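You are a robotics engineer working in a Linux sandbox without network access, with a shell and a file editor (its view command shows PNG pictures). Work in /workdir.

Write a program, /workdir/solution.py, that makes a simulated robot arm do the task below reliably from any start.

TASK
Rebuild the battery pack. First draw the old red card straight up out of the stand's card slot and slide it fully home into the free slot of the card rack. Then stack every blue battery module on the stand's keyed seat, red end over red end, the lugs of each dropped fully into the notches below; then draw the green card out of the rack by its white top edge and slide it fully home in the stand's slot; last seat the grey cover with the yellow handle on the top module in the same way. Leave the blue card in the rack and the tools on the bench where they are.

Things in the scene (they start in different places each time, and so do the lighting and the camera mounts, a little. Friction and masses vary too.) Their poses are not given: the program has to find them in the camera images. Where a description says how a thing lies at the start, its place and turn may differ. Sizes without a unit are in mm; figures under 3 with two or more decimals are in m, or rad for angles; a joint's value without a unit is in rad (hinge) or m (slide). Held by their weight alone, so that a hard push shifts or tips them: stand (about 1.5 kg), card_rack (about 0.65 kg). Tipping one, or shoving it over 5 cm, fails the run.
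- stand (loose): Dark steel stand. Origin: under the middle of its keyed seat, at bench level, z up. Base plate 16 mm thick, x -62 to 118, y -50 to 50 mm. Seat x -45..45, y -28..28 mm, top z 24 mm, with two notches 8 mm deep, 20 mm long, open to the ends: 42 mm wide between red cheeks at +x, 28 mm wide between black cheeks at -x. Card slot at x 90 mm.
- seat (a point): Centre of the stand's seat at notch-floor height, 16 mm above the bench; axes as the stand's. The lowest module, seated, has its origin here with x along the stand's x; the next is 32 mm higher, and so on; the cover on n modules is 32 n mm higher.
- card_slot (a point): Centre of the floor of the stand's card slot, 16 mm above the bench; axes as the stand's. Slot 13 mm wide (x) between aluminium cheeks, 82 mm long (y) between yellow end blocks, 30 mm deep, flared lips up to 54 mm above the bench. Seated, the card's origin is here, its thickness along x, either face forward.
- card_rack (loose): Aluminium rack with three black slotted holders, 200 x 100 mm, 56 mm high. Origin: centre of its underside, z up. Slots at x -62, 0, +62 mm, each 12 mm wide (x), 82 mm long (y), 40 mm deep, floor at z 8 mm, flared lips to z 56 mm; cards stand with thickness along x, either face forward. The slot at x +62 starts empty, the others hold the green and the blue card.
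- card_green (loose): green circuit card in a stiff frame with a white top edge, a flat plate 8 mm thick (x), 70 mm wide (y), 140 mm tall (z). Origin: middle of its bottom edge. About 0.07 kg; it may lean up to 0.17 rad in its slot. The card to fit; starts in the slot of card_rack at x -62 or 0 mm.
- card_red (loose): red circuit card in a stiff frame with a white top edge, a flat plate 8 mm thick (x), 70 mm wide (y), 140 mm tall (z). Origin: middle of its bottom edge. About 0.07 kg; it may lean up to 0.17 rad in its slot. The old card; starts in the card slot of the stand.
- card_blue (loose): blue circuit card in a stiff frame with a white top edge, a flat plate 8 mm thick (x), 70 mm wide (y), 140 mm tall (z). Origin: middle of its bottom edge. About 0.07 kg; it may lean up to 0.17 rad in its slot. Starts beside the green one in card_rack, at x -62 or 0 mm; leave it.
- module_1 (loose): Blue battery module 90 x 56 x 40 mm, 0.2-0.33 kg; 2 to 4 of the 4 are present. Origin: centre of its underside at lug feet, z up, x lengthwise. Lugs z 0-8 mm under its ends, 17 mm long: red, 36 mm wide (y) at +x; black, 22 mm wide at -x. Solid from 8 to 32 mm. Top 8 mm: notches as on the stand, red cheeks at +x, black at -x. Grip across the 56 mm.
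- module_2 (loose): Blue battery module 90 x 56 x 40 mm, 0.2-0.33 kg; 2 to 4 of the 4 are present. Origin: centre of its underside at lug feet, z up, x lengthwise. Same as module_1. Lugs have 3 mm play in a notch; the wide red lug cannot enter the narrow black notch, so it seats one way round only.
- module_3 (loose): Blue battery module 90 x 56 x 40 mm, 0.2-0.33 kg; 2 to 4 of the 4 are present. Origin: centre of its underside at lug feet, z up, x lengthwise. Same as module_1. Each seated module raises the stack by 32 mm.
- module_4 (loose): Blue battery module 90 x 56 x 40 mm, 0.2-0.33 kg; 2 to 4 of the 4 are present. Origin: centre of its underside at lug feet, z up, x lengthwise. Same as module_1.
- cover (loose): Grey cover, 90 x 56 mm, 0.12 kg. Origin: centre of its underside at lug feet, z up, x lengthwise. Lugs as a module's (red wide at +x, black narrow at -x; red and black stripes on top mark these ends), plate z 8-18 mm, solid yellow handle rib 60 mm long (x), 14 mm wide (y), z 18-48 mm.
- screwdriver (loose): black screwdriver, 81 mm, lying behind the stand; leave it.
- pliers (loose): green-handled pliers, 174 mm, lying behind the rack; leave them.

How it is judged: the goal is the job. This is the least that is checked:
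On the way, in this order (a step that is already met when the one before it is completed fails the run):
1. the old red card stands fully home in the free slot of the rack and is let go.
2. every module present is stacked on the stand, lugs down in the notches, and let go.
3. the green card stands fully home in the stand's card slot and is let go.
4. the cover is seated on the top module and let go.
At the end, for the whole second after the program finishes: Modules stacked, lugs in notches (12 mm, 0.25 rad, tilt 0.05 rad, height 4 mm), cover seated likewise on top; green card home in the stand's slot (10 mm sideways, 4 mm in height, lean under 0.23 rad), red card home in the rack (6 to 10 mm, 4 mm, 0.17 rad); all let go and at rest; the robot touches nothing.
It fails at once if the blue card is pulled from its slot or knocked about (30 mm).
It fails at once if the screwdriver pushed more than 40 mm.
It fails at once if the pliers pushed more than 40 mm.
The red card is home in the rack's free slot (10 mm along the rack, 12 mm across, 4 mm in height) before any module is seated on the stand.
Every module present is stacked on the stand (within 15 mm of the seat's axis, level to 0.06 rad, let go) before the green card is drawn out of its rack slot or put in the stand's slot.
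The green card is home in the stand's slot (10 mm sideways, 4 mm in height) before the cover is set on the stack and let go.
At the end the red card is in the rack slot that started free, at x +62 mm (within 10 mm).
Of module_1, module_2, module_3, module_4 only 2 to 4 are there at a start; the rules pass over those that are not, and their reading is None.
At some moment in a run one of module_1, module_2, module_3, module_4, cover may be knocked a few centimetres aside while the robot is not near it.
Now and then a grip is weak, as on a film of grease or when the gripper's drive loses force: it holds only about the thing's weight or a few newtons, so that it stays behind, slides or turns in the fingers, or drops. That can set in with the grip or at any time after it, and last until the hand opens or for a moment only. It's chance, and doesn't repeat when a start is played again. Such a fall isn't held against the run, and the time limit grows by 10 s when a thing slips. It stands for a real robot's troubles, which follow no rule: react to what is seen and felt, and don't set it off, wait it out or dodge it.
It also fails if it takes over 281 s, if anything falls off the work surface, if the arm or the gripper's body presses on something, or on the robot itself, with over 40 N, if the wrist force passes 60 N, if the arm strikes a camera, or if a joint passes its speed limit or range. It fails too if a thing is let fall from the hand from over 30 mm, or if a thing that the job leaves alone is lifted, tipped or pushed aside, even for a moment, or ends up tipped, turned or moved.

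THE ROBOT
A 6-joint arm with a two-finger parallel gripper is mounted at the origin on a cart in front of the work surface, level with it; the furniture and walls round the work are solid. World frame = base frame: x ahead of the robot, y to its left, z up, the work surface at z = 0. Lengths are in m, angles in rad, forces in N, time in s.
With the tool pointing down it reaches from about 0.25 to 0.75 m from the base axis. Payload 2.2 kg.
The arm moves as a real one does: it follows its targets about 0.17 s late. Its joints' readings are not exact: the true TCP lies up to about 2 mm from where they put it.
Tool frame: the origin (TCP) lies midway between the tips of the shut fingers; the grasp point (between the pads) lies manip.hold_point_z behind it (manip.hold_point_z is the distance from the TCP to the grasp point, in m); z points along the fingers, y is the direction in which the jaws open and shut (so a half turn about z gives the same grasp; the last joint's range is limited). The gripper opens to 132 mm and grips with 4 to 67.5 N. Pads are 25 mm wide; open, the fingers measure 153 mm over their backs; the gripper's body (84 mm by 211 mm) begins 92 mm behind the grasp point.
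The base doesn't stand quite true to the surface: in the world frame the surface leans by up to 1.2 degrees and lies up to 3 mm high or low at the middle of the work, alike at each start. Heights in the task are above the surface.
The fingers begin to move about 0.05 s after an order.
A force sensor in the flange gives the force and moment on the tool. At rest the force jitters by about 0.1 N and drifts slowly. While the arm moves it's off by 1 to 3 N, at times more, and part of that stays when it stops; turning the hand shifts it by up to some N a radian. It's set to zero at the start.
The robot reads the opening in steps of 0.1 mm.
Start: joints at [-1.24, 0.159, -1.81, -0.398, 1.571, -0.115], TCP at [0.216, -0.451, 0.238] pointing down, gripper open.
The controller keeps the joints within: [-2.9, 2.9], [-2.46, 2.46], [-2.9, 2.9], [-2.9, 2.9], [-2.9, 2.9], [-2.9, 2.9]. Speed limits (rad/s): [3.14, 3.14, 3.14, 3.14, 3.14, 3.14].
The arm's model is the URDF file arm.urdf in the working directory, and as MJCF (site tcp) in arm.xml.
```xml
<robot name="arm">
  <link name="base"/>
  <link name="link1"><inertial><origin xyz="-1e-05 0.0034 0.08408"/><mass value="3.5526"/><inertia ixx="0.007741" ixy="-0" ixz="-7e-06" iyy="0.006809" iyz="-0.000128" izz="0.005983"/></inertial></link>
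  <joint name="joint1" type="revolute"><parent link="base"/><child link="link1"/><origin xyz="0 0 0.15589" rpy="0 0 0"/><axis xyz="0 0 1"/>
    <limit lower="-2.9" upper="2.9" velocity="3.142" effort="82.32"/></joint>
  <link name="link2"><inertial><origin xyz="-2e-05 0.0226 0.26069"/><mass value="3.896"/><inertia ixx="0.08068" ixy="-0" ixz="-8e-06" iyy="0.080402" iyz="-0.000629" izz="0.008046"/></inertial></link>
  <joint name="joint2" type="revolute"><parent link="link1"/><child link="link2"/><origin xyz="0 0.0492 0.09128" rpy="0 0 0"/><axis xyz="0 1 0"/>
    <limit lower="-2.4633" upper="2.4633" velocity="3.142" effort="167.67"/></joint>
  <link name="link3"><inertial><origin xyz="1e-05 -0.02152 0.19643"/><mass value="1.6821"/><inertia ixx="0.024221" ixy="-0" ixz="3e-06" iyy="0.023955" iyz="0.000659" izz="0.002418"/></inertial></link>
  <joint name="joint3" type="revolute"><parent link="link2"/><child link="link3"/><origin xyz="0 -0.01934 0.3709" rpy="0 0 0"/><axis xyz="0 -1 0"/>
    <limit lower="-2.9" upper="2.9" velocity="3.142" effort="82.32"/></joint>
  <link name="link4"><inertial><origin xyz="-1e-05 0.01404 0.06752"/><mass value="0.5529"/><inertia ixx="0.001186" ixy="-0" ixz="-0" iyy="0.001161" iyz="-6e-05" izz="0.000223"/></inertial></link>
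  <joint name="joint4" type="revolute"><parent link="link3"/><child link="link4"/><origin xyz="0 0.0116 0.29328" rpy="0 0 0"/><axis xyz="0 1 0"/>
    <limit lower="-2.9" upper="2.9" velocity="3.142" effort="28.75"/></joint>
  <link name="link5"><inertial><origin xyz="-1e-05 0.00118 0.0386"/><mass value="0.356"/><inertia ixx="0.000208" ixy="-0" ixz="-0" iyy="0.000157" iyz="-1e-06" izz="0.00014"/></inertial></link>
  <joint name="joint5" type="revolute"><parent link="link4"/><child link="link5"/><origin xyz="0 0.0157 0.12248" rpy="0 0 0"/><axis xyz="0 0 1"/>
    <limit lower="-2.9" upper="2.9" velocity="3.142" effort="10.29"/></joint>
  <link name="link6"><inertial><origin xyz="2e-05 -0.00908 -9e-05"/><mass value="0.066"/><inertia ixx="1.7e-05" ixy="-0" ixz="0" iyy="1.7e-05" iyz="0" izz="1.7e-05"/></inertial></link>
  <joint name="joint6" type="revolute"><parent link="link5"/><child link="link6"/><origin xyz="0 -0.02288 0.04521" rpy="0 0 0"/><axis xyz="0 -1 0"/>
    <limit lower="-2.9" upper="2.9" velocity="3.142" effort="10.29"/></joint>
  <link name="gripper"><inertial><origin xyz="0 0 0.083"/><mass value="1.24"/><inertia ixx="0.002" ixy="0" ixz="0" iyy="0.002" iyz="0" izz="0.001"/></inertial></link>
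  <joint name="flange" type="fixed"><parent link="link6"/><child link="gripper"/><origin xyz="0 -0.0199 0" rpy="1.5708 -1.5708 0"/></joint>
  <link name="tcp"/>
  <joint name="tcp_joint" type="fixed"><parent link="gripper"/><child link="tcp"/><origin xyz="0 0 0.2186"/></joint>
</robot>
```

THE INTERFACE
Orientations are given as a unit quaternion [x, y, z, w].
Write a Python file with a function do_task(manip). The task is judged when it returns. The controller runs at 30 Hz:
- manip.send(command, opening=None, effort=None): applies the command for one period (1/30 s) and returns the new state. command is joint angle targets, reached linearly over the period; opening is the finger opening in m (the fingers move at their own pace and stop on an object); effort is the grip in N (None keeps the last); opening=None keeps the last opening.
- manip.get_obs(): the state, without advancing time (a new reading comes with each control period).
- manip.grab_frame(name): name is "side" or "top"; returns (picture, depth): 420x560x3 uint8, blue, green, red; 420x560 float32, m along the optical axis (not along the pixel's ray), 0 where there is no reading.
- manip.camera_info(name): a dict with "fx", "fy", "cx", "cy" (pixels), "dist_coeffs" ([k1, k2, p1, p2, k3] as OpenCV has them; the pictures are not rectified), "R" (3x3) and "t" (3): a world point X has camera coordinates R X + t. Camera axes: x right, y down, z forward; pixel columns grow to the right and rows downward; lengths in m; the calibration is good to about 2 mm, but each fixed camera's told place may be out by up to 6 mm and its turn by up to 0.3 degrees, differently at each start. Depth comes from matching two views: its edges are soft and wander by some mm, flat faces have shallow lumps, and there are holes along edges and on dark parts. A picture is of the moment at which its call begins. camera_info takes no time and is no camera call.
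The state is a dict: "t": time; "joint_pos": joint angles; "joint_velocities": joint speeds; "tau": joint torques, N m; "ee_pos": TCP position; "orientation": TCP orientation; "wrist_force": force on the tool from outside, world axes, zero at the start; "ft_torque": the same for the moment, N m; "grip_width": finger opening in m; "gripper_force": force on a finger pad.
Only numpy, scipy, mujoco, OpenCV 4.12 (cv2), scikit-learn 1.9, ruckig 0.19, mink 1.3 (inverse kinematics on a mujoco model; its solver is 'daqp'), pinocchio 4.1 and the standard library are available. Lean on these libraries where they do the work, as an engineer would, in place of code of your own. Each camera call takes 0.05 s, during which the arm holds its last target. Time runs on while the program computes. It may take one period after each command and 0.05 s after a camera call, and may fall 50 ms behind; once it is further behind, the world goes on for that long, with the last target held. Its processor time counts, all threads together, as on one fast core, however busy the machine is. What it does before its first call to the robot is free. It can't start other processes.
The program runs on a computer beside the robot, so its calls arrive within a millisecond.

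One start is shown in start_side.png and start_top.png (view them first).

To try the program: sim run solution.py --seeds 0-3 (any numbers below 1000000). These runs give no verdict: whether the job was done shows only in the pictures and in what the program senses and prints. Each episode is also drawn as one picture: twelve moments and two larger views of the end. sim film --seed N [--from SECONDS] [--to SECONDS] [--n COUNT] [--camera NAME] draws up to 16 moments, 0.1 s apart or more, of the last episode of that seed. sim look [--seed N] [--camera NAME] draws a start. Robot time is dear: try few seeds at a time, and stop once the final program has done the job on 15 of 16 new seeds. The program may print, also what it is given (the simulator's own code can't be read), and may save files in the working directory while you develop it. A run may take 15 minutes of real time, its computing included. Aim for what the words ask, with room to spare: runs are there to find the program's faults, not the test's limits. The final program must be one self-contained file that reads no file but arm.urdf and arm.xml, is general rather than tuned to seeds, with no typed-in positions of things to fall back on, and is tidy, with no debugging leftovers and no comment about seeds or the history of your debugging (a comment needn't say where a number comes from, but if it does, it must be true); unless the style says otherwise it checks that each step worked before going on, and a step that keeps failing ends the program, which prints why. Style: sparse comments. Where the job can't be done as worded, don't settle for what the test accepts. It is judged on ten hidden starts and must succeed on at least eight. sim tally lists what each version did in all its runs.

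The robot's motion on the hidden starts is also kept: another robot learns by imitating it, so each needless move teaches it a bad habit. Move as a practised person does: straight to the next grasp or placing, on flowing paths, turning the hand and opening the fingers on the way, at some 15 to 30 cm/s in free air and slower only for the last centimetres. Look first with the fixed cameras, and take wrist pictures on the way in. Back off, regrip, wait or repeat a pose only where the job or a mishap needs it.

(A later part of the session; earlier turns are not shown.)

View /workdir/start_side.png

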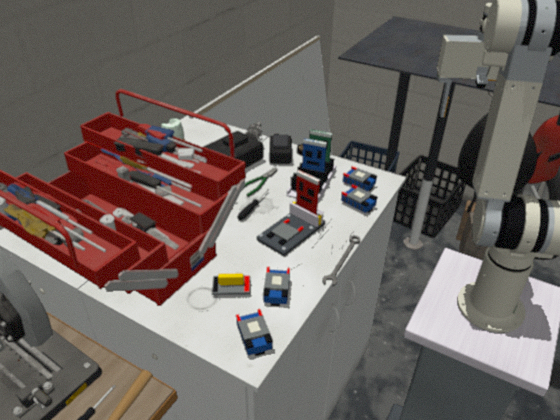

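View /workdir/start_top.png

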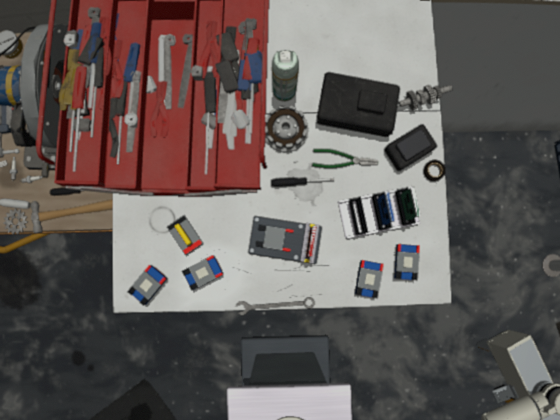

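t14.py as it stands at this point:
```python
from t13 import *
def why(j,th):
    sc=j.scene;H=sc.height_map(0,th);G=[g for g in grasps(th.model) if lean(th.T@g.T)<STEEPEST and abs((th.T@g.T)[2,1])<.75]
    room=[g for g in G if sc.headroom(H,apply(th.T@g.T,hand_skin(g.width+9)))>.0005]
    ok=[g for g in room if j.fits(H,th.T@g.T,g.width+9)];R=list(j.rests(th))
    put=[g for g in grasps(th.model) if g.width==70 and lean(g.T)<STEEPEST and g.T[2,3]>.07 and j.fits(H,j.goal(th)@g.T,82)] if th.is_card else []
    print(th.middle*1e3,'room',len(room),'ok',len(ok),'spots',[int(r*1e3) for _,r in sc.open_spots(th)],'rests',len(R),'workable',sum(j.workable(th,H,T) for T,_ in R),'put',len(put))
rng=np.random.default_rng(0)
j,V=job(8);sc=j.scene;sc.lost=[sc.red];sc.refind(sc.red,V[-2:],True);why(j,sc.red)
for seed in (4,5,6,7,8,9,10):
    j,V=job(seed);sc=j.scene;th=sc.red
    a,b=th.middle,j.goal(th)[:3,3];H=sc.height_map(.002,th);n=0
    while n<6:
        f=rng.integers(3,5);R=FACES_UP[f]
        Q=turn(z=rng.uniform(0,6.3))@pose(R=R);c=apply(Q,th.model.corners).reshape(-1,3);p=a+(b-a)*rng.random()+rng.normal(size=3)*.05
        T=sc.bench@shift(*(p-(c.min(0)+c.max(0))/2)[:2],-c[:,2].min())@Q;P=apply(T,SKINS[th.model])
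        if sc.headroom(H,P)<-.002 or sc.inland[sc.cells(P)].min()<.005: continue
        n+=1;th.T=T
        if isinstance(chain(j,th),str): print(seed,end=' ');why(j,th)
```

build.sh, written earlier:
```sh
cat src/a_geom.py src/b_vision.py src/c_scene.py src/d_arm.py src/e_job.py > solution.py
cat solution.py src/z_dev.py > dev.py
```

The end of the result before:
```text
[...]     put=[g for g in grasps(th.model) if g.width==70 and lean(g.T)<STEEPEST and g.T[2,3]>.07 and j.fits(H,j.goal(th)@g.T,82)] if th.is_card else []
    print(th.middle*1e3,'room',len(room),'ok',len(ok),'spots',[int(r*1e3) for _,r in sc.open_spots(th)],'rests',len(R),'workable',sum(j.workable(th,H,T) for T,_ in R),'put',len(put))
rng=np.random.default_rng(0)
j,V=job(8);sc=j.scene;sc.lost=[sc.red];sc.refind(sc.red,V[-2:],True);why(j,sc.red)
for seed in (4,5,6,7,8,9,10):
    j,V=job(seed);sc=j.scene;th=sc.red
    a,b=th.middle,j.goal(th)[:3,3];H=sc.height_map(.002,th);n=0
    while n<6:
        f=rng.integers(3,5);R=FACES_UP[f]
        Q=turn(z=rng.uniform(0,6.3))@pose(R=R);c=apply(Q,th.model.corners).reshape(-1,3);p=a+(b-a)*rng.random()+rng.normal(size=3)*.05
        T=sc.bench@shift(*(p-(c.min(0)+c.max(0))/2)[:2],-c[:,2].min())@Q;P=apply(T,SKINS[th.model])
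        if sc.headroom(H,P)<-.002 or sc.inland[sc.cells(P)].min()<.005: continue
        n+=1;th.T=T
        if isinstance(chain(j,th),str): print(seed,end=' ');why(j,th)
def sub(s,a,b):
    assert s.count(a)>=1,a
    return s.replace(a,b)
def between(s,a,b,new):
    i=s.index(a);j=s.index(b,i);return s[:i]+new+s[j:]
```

View /workdir/start_top.png

```bash
cd /workdir && sh build.sh && OMP_NUM_THREADS=1 python t14.py; cat rp.py; ls pics
```

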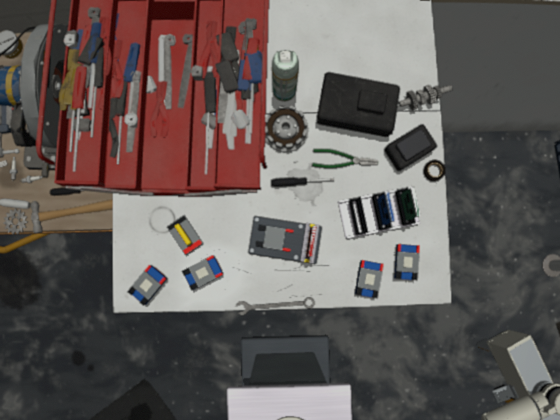

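```text
[631.5 -26.5   6.4] room 8 ok 7 spots [77, 70, 61, 57, 55] rests 4 workable 0 put 39
6 [560.8 -98.2   4.7] room 0 ok 0 spots [70, 66, 63, 59, 56] rests 4 workable 4 put 39
7 [591.2  42.8   3.3] room 13 ok 13 spots [71, 58, 58, 47, 46] rests 0 workable 0 put 29
7 [578.7  -7.5   3.3] room 8 ok 7 spots [71, 58, 58, 47, 46] rests 0 workable 0 put 29
7 [601.8 -15.8   3.7] room 30 ok 30 spots [71, 58, 58, 47, 46] rests 0 workable 0 put 29
7 [603.3 -49.8   3.8] room 4 ok 0 spots [71, 58, 58, 47, 46] rests 0 workable 0 put 29
7 [599.2  23.4   3.5] room 15 ok 15 spots [71, 58, 58, 47, 46] rests 0 workable 0 put 29
8 [ 450.2 -123.     4.2] room 70 ok 15 spots [77, 70, 61, 57, 55] rests 4 workable 0 put 39
8 [ 709.4 -148.1    7.8] room 24 ok 22 spots [77, 70, 61, 57, 55] rests 4 workable 0 put 39
8 [ 459.1 -111.6    4.3] room 54 ok 12 spots [77, 70, 61, 57, 55] rests 4 workable 0 put 39
8 [ 498.8 -140.2    4.9] room 6 ok 6 spots [77, 70, 61, 57, 55] rests 4 workable 0 put 39
8 [ 447.3 -132.     4.2] room 64 ok 27 spots [77, 70, 61, 57, 55] rests 4 workable 0 put 39
10 [ 666.5 -165.5    4.5] room 27 ok 6 spots [66, 59, 58, 53, 53] rests 0 workable 0 put 46
10 [ 653.6 -152.6    4.3] room 58 ok 17 spots [66, 59, 58, 53, 53] rests 0 workable 0 put 46
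10 [ 679.4 -165.1    4.7] room 24 ok 5 spots [66, 59, 58, 53, 53] rests 0 workable 0 put 46
10 [ 472.9 -142.6    1.6] room 20 ok 6 spots [66, 59, 58, 53, 53] rests 0 workable 0 put 46
10 [ 697.4 -155.     4.9] room 44 ok 10 spots [66, 59, 58, 53, 53] rests 0 workable 0 put 46
from solution import *
import pickle
from t4 import Fake
np.set_printoptions(precision=1,suppress=True,linewidth=170)
def load(s):
    d=pickle.load(open(f'data/r{s}.pkl','rb'))
    d['frames']=[(n,o,(cv2.imdecode(f[0],-1),(cv2.imdecode(f[1],-1)/1e4).astype(np.float32))) for n,o,f in d['frames']];arm=Arm(Fake({**d,'obs':d['frames'][0][1]}));V=[]
    for n,o,f in d['frames']:
        arm.manip.d={'obs':o,n:[f]};arm.obs=o;arm.halt();arm.guarded=False;v,=arm.look(n);v.t=o['t'];v.name=n;v.obs=o
        v.vel=(arm.forward(o['joint_pos']+o['joint_velocities']*.01)-arm.forward(o['joint_pos']))/.01;V.append(v)
    return d,arm,V
film_15_0.png
film_16_3.png
film_18_0.png
film_18_1.png
film_20_0.png
film_20_1.png
film_22_0.png
film_22_1.png
film_24_0.png
film_24_1.png
film_28_0.png
film_28_1.png
film_28_2.png
film_28_3.png
film_32_4.png
film_32_5.png
film_32_6.png
film_32_7.png
film_36_4.png
film_36_5.png
film_36_6.png
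film_36_7.png
film_39_10.png
film_39_8.png
film_39_9.png
part_0_0.png
part_1_0.png
```

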